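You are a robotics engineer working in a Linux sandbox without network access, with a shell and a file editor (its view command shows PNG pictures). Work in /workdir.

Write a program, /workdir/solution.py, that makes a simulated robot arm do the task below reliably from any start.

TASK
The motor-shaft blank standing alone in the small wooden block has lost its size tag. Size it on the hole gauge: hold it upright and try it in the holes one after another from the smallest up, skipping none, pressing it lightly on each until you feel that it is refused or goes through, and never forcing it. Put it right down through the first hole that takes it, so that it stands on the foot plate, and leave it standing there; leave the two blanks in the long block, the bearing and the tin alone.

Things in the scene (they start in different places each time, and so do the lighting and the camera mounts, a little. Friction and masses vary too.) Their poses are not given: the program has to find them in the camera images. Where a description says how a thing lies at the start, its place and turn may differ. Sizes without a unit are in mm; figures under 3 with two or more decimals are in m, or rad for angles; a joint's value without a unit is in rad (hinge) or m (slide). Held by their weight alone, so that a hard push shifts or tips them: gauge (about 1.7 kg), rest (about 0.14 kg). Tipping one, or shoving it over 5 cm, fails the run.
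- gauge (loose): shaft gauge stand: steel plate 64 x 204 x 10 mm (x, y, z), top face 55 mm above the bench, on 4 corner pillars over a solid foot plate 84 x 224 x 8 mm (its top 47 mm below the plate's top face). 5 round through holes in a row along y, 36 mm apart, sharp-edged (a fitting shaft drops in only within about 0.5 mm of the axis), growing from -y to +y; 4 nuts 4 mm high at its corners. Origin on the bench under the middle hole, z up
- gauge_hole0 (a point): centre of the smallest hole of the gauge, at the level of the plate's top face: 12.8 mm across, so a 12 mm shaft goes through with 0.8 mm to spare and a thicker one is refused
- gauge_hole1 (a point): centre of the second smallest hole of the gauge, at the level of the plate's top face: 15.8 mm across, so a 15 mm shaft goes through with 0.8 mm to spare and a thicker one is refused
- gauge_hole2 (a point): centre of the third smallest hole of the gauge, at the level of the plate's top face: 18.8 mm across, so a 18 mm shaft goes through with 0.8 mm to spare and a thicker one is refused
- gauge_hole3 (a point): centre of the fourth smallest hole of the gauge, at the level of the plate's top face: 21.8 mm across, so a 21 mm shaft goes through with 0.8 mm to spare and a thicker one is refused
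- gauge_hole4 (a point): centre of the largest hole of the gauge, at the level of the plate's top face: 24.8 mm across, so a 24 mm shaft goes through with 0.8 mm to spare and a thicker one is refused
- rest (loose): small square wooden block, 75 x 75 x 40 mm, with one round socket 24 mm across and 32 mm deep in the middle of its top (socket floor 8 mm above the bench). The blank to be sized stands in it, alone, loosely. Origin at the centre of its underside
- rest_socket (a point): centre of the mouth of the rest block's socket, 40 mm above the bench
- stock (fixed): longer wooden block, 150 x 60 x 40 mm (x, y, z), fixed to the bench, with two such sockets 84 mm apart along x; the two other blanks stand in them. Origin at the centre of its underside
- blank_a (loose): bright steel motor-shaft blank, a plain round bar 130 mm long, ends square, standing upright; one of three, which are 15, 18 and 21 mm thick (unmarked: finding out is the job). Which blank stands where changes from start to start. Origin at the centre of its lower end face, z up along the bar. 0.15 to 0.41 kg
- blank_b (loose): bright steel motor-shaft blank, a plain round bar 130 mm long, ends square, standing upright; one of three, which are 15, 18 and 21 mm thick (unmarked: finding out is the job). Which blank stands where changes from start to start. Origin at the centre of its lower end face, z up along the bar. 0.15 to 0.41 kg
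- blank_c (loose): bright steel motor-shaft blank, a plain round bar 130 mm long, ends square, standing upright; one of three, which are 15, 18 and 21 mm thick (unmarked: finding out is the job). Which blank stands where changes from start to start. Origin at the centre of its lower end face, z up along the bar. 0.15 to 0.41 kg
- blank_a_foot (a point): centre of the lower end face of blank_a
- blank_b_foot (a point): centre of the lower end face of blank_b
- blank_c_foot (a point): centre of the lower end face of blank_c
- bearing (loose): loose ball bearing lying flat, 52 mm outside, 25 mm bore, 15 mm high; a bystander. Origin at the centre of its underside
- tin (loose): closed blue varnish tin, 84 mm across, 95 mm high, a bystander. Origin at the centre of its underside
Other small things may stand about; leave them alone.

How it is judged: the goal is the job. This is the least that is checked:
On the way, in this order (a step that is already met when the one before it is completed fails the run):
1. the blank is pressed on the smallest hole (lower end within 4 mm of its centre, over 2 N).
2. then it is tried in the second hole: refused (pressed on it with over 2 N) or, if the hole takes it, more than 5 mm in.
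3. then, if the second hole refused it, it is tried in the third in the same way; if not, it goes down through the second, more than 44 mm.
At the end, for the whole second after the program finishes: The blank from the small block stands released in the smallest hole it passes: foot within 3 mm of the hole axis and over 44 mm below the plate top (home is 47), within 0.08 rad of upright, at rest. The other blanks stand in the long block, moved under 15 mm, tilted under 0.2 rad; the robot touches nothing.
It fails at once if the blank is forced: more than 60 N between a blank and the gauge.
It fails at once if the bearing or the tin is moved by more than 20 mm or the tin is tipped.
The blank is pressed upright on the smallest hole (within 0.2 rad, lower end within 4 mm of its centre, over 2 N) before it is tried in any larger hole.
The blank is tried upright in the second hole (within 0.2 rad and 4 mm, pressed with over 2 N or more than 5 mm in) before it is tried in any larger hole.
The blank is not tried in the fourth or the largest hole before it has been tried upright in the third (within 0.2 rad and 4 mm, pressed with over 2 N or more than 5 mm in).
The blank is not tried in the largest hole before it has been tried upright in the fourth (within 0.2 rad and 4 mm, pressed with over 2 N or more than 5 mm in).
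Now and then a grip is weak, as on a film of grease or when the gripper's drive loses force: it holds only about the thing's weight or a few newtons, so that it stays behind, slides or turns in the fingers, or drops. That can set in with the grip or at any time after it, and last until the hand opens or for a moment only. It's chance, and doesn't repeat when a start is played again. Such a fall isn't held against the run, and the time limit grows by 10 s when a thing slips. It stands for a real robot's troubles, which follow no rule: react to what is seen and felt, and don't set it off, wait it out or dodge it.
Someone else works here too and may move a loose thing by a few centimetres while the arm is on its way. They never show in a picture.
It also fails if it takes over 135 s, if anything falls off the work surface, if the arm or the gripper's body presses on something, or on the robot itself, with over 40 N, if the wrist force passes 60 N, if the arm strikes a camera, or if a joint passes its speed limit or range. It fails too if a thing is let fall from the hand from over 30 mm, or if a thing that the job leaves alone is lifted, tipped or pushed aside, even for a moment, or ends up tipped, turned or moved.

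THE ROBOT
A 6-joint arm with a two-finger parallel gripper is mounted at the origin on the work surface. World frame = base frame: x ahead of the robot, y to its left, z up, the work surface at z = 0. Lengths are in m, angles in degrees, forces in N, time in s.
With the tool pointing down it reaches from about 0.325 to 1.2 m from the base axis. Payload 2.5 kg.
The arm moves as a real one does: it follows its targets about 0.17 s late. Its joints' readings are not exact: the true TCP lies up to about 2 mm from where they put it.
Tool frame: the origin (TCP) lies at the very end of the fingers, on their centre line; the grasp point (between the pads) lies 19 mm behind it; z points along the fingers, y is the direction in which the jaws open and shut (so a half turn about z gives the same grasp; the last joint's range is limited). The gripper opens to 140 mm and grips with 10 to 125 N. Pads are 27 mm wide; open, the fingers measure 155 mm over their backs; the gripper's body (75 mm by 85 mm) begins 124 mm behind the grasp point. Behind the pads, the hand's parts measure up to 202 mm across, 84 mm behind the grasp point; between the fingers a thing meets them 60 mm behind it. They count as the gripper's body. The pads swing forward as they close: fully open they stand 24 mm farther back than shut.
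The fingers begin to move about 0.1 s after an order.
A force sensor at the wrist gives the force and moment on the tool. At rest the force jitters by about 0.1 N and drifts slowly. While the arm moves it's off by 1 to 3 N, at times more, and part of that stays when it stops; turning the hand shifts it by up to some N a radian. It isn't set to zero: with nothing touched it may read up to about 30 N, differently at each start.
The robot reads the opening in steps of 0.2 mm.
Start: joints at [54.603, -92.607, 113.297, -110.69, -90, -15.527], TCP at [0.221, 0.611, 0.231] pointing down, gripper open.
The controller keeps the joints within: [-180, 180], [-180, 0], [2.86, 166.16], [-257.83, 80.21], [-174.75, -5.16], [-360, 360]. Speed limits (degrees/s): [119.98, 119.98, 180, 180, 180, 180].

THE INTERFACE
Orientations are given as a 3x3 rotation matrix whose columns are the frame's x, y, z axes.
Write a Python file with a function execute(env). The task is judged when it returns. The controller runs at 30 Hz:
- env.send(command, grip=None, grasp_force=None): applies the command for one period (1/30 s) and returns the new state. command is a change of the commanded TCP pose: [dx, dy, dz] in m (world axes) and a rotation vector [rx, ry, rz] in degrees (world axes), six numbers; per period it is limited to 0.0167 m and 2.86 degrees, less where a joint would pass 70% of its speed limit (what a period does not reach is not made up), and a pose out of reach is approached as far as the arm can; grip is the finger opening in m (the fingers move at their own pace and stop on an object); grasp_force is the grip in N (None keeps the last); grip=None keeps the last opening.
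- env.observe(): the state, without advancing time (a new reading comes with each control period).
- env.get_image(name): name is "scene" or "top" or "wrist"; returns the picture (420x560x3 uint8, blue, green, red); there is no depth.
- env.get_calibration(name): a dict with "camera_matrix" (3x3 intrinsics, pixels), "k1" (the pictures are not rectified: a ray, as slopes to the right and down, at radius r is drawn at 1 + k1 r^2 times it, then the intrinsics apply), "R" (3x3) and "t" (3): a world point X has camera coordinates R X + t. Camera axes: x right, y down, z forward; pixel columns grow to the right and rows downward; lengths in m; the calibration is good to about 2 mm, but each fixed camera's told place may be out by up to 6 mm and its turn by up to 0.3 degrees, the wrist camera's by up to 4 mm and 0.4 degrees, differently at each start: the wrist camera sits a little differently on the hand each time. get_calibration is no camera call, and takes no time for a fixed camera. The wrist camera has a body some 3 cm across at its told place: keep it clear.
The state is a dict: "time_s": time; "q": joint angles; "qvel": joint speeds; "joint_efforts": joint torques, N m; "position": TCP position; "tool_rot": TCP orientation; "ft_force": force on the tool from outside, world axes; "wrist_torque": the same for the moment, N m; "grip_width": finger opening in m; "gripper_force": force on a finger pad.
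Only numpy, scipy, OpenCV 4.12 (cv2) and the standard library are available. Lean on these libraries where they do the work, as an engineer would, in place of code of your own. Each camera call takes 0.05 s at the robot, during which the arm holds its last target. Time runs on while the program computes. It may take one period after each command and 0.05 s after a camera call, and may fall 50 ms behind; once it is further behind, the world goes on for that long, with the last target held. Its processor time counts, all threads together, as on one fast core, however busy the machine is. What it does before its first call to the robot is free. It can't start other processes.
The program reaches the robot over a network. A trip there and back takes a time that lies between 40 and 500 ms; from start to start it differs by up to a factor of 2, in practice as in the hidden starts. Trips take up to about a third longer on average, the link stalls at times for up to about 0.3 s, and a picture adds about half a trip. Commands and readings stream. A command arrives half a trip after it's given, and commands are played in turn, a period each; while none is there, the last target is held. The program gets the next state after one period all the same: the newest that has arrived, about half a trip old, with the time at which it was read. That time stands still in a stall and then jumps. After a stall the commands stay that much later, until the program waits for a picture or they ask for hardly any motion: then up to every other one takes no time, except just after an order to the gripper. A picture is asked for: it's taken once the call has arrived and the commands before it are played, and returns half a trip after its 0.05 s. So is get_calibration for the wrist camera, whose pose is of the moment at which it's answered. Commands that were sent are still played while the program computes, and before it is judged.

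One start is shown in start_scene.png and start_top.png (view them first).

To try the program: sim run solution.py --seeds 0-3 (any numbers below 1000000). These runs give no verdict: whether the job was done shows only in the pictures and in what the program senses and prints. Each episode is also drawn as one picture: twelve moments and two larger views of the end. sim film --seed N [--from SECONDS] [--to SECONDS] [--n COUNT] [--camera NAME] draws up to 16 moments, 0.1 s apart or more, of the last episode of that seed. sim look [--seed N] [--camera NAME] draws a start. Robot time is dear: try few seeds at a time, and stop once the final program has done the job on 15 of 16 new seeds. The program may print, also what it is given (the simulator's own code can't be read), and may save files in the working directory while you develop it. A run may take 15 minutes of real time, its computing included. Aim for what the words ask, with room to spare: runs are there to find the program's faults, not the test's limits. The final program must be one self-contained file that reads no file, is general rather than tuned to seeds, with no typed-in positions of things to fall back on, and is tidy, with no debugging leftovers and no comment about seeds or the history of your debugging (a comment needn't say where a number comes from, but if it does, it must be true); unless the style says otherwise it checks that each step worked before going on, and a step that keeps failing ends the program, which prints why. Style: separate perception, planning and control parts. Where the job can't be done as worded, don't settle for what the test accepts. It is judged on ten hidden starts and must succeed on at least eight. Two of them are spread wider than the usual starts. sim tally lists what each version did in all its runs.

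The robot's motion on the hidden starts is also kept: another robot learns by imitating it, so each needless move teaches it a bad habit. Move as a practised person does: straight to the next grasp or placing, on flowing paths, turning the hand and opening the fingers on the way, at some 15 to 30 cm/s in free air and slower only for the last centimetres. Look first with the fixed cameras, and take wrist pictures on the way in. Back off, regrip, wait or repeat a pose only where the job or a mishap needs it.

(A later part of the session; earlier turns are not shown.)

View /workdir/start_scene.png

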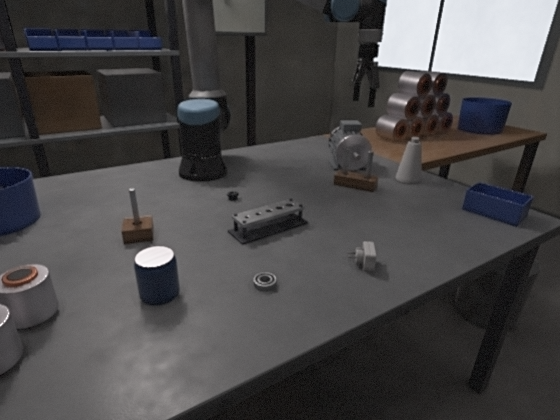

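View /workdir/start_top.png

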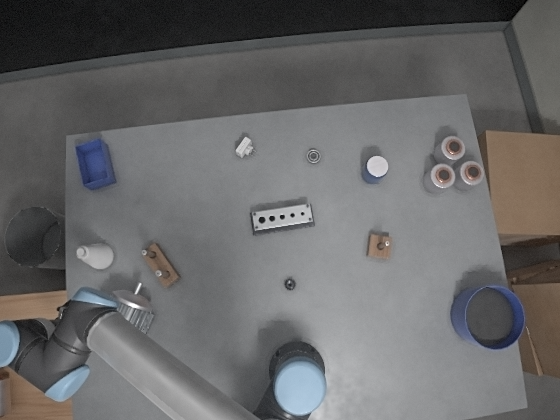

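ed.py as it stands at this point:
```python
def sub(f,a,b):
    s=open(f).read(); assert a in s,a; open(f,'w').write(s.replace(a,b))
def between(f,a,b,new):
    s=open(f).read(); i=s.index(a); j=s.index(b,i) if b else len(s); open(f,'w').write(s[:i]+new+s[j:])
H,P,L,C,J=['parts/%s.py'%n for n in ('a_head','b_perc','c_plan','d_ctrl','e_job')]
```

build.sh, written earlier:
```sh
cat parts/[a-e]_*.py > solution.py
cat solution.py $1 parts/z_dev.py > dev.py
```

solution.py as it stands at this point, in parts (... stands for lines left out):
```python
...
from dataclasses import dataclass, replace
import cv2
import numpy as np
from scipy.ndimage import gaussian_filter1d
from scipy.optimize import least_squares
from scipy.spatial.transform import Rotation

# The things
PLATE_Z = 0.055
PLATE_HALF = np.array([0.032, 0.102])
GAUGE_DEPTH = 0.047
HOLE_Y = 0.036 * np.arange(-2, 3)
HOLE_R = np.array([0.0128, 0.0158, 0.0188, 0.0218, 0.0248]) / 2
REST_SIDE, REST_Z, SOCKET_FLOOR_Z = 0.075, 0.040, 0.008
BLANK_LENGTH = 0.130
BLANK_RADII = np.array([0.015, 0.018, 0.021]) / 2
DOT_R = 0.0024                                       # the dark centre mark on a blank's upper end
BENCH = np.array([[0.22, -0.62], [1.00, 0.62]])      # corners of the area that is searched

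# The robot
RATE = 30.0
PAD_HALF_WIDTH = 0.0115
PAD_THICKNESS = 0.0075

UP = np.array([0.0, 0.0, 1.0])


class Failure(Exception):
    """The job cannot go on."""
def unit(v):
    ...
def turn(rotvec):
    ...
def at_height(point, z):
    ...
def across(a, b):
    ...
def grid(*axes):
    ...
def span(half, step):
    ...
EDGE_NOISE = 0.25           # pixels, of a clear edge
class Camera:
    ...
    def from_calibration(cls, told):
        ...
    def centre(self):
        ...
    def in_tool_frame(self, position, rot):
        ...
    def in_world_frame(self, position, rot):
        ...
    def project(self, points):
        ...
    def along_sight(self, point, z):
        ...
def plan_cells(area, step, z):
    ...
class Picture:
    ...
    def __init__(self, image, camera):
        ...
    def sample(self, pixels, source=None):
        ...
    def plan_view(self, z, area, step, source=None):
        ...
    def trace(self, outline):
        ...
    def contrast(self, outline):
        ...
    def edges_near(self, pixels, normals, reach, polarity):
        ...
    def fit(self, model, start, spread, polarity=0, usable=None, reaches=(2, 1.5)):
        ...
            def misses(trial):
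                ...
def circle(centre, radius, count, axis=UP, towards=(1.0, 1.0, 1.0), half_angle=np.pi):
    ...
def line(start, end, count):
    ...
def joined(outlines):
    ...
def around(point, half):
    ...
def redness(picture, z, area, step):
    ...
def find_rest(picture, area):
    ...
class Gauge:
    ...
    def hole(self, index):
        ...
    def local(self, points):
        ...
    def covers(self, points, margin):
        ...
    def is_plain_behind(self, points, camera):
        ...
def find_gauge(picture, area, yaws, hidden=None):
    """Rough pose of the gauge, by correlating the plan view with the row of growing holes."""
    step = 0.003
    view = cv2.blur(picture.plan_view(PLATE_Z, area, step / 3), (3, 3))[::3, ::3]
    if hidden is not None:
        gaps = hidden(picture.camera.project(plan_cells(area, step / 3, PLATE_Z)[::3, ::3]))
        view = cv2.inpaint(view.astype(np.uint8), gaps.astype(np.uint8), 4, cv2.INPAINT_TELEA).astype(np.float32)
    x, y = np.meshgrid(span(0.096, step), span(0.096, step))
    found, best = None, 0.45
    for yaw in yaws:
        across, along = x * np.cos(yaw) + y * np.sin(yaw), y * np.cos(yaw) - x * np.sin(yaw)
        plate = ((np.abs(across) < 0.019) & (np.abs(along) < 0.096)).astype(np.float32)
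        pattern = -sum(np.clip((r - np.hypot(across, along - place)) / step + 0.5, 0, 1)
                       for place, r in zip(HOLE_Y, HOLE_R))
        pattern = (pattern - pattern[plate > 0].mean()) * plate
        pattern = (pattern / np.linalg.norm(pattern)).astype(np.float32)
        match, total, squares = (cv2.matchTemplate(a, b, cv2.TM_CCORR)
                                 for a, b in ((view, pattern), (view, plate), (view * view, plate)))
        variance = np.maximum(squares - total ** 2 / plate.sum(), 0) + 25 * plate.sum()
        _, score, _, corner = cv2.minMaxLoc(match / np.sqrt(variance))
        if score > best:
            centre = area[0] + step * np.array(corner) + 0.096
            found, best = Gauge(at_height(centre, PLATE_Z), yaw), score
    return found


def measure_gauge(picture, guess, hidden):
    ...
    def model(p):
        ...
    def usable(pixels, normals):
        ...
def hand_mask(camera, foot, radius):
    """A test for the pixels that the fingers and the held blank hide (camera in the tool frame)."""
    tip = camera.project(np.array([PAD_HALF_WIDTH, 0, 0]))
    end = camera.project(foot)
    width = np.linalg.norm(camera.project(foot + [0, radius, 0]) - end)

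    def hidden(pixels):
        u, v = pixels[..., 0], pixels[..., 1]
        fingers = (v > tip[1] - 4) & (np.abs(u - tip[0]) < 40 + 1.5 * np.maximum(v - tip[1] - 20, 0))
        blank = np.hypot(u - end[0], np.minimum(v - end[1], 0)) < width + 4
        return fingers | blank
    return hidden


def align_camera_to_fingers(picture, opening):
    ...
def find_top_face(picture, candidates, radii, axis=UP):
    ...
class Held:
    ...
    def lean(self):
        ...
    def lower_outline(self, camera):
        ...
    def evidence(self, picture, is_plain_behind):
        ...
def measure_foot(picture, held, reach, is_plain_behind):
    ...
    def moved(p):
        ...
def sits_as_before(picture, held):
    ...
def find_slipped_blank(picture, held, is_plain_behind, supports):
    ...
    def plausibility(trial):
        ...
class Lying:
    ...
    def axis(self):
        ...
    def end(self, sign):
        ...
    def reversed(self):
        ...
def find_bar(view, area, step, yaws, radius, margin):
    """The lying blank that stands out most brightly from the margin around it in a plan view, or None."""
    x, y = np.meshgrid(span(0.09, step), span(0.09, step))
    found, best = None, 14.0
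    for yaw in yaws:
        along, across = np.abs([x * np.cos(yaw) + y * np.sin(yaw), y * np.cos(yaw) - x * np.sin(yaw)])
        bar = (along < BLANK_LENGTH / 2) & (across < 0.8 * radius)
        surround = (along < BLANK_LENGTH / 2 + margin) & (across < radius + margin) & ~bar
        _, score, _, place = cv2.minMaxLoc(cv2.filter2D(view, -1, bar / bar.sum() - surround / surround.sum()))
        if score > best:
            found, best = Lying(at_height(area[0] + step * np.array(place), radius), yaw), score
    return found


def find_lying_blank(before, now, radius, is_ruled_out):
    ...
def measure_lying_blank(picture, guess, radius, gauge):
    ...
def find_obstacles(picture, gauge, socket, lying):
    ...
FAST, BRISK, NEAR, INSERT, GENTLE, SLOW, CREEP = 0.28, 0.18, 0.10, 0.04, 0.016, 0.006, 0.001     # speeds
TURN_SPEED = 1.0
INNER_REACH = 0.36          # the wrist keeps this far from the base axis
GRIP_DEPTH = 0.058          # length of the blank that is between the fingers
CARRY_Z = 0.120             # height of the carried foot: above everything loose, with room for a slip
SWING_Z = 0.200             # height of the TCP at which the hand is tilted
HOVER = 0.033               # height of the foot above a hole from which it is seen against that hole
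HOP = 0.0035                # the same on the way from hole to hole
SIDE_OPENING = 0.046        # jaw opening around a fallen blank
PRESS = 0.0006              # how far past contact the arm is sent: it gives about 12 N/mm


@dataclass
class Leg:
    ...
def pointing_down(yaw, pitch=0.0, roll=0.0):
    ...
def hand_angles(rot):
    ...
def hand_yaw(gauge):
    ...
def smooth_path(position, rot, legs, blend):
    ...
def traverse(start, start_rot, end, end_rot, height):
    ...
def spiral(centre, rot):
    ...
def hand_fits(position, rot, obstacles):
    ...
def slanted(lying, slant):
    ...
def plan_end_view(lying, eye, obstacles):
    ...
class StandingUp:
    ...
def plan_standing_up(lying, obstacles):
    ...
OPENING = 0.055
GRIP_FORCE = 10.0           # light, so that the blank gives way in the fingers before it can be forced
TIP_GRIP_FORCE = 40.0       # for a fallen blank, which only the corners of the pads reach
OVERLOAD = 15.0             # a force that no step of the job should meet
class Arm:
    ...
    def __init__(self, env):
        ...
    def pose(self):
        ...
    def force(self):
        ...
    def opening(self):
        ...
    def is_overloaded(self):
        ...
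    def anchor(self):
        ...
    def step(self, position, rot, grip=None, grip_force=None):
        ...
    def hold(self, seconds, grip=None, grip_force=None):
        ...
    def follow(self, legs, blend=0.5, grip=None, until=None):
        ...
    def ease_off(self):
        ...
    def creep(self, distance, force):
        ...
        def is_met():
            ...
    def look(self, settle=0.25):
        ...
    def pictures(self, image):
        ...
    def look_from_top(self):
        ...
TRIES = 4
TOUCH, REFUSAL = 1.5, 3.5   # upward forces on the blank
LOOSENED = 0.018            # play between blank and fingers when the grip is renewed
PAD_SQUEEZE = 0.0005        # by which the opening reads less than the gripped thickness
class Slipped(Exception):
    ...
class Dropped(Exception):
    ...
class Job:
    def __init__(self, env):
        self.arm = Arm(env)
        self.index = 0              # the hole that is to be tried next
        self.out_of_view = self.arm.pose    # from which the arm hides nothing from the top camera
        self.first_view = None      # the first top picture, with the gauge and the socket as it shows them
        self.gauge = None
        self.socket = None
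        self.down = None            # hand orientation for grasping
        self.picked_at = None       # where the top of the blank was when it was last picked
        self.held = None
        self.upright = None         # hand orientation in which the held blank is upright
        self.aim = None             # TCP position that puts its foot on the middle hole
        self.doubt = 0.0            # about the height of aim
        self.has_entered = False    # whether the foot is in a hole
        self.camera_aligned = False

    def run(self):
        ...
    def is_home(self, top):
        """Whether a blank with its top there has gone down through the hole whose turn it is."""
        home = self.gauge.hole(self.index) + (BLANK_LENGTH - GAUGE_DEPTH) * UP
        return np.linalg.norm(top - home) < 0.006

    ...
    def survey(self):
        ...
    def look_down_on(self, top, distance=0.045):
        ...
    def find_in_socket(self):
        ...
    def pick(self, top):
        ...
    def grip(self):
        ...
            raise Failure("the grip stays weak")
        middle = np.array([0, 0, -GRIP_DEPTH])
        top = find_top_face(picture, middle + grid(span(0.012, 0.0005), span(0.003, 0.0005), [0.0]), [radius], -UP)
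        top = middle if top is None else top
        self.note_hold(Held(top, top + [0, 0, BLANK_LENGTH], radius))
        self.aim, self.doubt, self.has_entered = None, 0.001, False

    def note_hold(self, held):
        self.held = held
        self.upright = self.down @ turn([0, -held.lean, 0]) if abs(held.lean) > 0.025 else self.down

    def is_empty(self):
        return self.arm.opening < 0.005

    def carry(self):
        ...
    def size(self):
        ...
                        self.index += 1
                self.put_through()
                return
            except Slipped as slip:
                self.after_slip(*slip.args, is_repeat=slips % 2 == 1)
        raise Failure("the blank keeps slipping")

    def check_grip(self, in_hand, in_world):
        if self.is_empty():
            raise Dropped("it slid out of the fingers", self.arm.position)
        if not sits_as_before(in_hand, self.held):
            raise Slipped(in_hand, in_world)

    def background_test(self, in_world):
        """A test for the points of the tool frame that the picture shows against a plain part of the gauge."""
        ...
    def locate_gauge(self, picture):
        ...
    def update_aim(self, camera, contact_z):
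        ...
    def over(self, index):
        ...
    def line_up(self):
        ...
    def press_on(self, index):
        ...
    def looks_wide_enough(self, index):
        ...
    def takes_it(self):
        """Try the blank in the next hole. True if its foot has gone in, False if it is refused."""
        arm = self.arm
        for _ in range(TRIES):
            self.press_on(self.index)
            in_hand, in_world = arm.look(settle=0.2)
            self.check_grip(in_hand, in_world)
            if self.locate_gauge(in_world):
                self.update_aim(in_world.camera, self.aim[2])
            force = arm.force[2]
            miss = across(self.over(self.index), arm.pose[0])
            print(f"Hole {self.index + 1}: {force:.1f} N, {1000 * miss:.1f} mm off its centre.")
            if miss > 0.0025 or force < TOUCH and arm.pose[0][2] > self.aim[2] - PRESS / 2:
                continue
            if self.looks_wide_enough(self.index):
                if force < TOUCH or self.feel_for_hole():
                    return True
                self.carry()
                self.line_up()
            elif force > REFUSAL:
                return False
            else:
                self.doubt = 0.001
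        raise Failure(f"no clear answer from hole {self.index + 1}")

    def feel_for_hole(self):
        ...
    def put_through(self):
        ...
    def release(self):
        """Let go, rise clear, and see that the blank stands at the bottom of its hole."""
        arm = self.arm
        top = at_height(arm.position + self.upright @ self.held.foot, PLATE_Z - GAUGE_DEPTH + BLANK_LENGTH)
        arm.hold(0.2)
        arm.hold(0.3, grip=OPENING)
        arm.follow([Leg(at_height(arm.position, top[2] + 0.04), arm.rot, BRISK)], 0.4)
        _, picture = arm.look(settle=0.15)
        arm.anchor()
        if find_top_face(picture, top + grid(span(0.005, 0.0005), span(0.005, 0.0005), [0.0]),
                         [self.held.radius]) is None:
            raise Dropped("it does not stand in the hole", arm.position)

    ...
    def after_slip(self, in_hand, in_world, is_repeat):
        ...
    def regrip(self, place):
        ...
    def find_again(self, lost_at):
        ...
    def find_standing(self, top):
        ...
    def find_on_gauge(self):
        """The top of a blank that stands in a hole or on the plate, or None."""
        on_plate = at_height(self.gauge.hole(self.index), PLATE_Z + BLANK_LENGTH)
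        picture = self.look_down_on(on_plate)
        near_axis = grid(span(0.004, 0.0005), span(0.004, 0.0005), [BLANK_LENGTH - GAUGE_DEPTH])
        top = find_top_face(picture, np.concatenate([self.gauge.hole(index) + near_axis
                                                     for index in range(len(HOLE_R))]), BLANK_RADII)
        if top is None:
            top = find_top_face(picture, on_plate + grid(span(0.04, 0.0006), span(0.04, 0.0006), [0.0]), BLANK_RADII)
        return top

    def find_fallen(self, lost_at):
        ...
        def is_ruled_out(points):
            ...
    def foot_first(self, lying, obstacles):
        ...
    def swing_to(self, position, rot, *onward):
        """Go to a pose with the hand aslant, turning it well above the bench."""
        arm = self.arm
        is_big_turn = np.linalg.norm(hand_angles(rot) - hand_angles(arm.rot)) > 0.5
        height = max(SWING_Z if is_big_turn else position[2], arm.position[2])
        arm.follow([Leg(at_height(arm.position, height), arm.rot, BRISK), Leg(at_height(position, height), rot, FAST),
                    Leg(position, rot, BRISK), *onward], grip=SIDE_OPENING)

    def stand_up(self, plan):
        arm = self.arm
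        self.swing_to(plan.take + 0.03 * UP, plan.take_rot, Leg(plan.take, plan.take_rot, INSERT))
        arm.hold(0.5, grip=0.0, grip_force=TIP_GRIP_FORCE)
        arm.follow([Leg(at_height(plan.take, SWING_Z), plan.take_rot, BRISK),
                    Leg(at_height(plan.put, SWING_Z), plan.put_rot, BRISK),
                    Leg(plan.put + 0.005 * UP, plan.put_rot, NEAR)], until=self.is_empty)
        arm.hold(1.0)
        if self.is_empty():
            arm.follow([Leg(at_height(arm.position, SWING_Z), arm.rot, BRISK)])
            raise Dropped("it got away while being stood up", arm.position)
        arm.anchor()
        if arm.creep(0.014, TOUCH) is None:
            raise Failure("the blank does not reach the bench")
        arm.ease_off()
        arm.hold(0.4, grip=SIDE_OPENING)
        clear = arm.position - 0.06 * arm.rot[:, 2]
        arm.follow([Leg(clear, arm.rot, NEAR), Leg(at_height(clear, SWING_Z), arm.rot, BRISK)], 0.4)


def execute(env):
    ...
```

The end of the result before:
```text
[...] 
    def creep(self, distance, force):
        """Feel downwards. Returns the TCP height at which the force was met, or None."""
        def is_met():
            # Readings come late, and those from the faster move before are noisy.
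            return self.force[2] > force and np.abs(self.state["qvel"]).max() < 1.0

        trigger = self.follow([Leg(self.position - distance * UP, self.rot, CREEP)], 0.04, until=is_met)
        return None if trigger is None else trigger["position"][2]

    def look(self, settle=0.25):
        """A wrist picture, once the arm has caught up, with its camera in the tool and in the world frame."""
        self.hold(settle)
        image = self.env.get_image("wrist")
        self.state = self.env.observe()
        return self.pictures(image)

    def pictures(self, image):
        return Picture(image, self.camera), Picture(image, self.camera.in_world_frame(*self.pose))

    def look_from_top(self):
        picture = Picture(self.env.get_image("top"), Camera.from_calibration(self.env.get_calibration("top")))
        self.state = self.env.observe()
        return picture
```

```bash
cd /workdir; python3 - <<'E'
from ed import *
import re
s=open(P).read()
s=s.replace('across, along = x','aside, along = x').replace('np.abs(across) < 0.019','np.abs(aside) < 0.019').replace('np.hypot(across,','np.hypot(aside,').replace('along, across = np.abs','along, aside = np.abs').replace('(across < ','(aside < ').replace('PAD_HALF_WIDTH','FINGERTIP_X')
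open(P,'w').write(s)
sub(H,'PAD_HALF_WIDTH = 0.0115\n','FINGERTIP_X = 0.0115        # the edge of the fingertips that faces the wrist camera, in the tool frame\n')
sub(H,'PAD_THICKNESS = 0.0075','PAD_THICKNESS = 0.0075')
sub(H,'SOCKET_FLOOR_Z = 0.075, 0.040, 0.008\nBLANK_LENGTH = 0.130\n','SOCKET_FLOOR_Z = 0.075, 0.040, 0.008\nBLANK_LENGTH = 0.130\nHOME_TOP_Z = PLATE_Z - GAUGE_DEPTH + BLANK_LENGTH    # top of a blank that has gone through a hole\n')
sub(L,'# the same on the way from hole to hole','# height of the foot above the plate on the way from hole to hole')
sub(J,'''        home = self.gauge.hole(self.index) + (BLANK_LENGTH - GAUGE_DEPTH) * UP
        return np.linalg.norm(top - home) < 0.006
''','''        return np.linalg.norm(top - at_height(self.gauge.hole(self.index), HOME_TOP_Z)) < 0.006
''')
sub(J,'[BLANK_LENGTH - GAUGE_DEPTH])','[0.0])')
sub(J,'np.concatenate([self.gauge.hole(index) + near_axis','np.concatenate([at_height(self.gauge.hole(index), HOME_TOP_Z) + near_axis')
sub(J,'self.held.foot, PLATE_Z - GAUGE_DEPTH + BLANK_LENGTH)','self.held.foot, HOME_TOP_Z)')
sub(J,'''        self.index = 0              # the hole that is to be tried next
        self.out_of_view = self.arm.pose    # from which the arm hides nothing from the top camera
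''','''        self.out_of_view = self.arm.pose    # a pose in which the arm hides nothing from the top camera
        self.index = 0              # the hole that is to be tried next
''')
sub(J,'''    def stand_up(self, plan):
''','''    def stand_up(self, plan):
        """Grip the fallen blank aslant, turn it upright, set it on the bench and draw back."""
''')
sub(J,'''    def check_grip(self, in_hand, in_world):
''','''    def check_grip(self, in_hand, in_world):
        """Raise Dropped or Slipped unless the blank is still held as it was."""
''')
sub(J,'''    def note_hold(self, held):
''','''    def note_hold(self, held):
        """Take note of how the blank sits, and of how the hand must be turned to hold it upright."""
''')
sub(J,'if miss > 0.0025 or force < TOUCH and arm.pose[0][2] > self.aim[2] - PRESS / 2:','is_short_of_plate = force < TOUCH and arm.pose[0][2] > self.aim[2] - PRESS / 2\n            if miss > 0.0025 or is_short_of_plate:')
E
sh build.sh; awk 'length>120' solution.py; python3 -c "import solution"; sim run solution.py --seeds 200-207
```

```text
seed 200: ran (31.17 s, 0.88 s of it while the program computed)
  peaks (forces smoothed over 0.04 s; joint_speed as a share of its limit): {'wrist_N': 6.13, 'joint_speed': 0.37}
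  printed:
    Hole 1: 6.3 N, 0.7 mm off its centre.
    Hole 2: 6.6 N, 0.2 mm off its centre.
    Hole 3: 6.1 N, 0.1 mm off its centre.
    Hole 4: -0.0 N, 0.4 mm off its centre.
    Done: the blank stands in the 21.8 mm hole.
seed 201: ran (22.69 s, 0.57 s of it while the program computed)
  peaks (forces smoothed over 0.04 s; joint_speed as a share of its limit): {'wrist_N': 5.57, 'joint_speed': 0.39}
  printed:
    Hole 1: 7.2 N, 0.7 mm off its centre.
    Hole 2: 0.0 N, 0.0 mm off its centre.
    Done: the blank stands in the 15.8 mm hole.
seed 202: ran (24.32 s, 0.58 s of it while the program computed)
  peaks (forces smoothed over 0.04 s; joint_speed as a share of its limit): {'wrist_N': 7.1, 'joint_speed': 0.39}
  printed:
    Hole 1: 6.7 N, 0.9 mm off its centre.
    Hole 2: 7.0 N, 0.4 mm off its centre.
    Hole 3: -0.0 N, 0.2 mm off its centre.
    Done: the blank stands in the 18.8 mm hole.
seed 203: ran (20.93 s, 0.62 s of it while the program computed)
  peaks (forces smoothed over 0.04 s; joint_speed as a share of its limit): {'wrist_N': 5.02, 'joint_speed': 0.4}; upsets: ['gauge was moved 23 mm at 10.0 s']
  printed:
    Hole 1: 5.9 N, 0.5 mm off its centre.
    Hole 2: 0.2 N, 0.1 mm off its centre.
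    Done: the blank stands in the 15.8 mm hole.
seed 204: ran (26.56 s, 0.65 s of it while the program computed)
  peaks (forces smoothed over 0.04 s; joint_speed as a share of its limit): {'wrist_N': 4.59, 'joint_speed': 0.39}
  printed:
    The blank slipped by 2 mm and turned by -1 degrees.
    Hole 1: 6.5 N, 0.3 mm off its centre.
    Hole 2: 7.0 N, 0.3 mm off its centre.
    Hole 3: -0.0 N, 0.3 mm off its centre.
    Done: the blank stands in the 18.8 mm hole.
seed 205: ran (23.03 s, 0.68 s of it while the program computed)
  peaks (forces smoothed over 0.04 s; joint_speed as a share of its limit): {'wrist_N': 4.08, 'joint_speed': 0.34}; upsets: ['gauge was moved 21 mm at 10.4 s']
  printed:
    Hole 1: 5.8 N, 0.4 mm off its centre.
    Hole 2: 0.0 N, 0.2 mm off its centre.
    Done: the blank stands in the 15.8 mm hole.
seed 206: ran (20.64 s, 0.6 s of it while the program computed)
  peaks (forces smoothed over 0.04 s; joint_speed as a share of its limit): {'wrist_N': 4.67, 'joint_speed': 0.36}; upsets: ['gauge was moved 22 mm at 9.8 s']
  printed:
    Hole 1: 6.3 N, 0.5 mm off its centre.
    Hole 2: 0.0 N, 0.3 mm off its centre.
    Done: the blank stands in the 15.8 mm hole.
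seed 207: ran (59.88 s, 0.88 s of it while the program computed)
  peaks (forces smoothed over 0.04 s; joint_speed as a share of its limit): {'wrist_N': 38.89, 'joint_speed': 0.35}; upsets: ['gauge was moved 16 mm at 3.4 s']
  printed:
    The blank slipped by 9 mm and turned by 4 degrees.
    Hole 1: 6.6 N, 1.6 mm off its centre.
    Hole 2: 5.6 N, 0.4 mm off its centre.
    Hole 2: 0.2 N, 0.1 mm off its centre.
    The blank slipped by -13 mm and turned by -5 degrees.
    Hole 2: 0.0 N, 0.3 mm off its centre.
    Done: the blank stands in the 15.8 mm hole.
seed 200 drawn, picture: /workdir/pics/film_47_200.png
seed 201 drawn, picture: /workdir/pics/film_47_201.png
seed 202 drawn, picture: /workdir/pics/film_47_202.png
seed 203 drawn, picture: /workdir/pics/film_47_203.png
seed 204 drawn, picture: /workdir/pics/film_47_204.png
seed 205 drawn, picture: /workdir/pics/film_47_205.png
seed 206 drawn, picture: /workdir/pics/film_47_206.png
seed 207 drawn, picture: /workdir/pics/film_47_207.png
8 run
```

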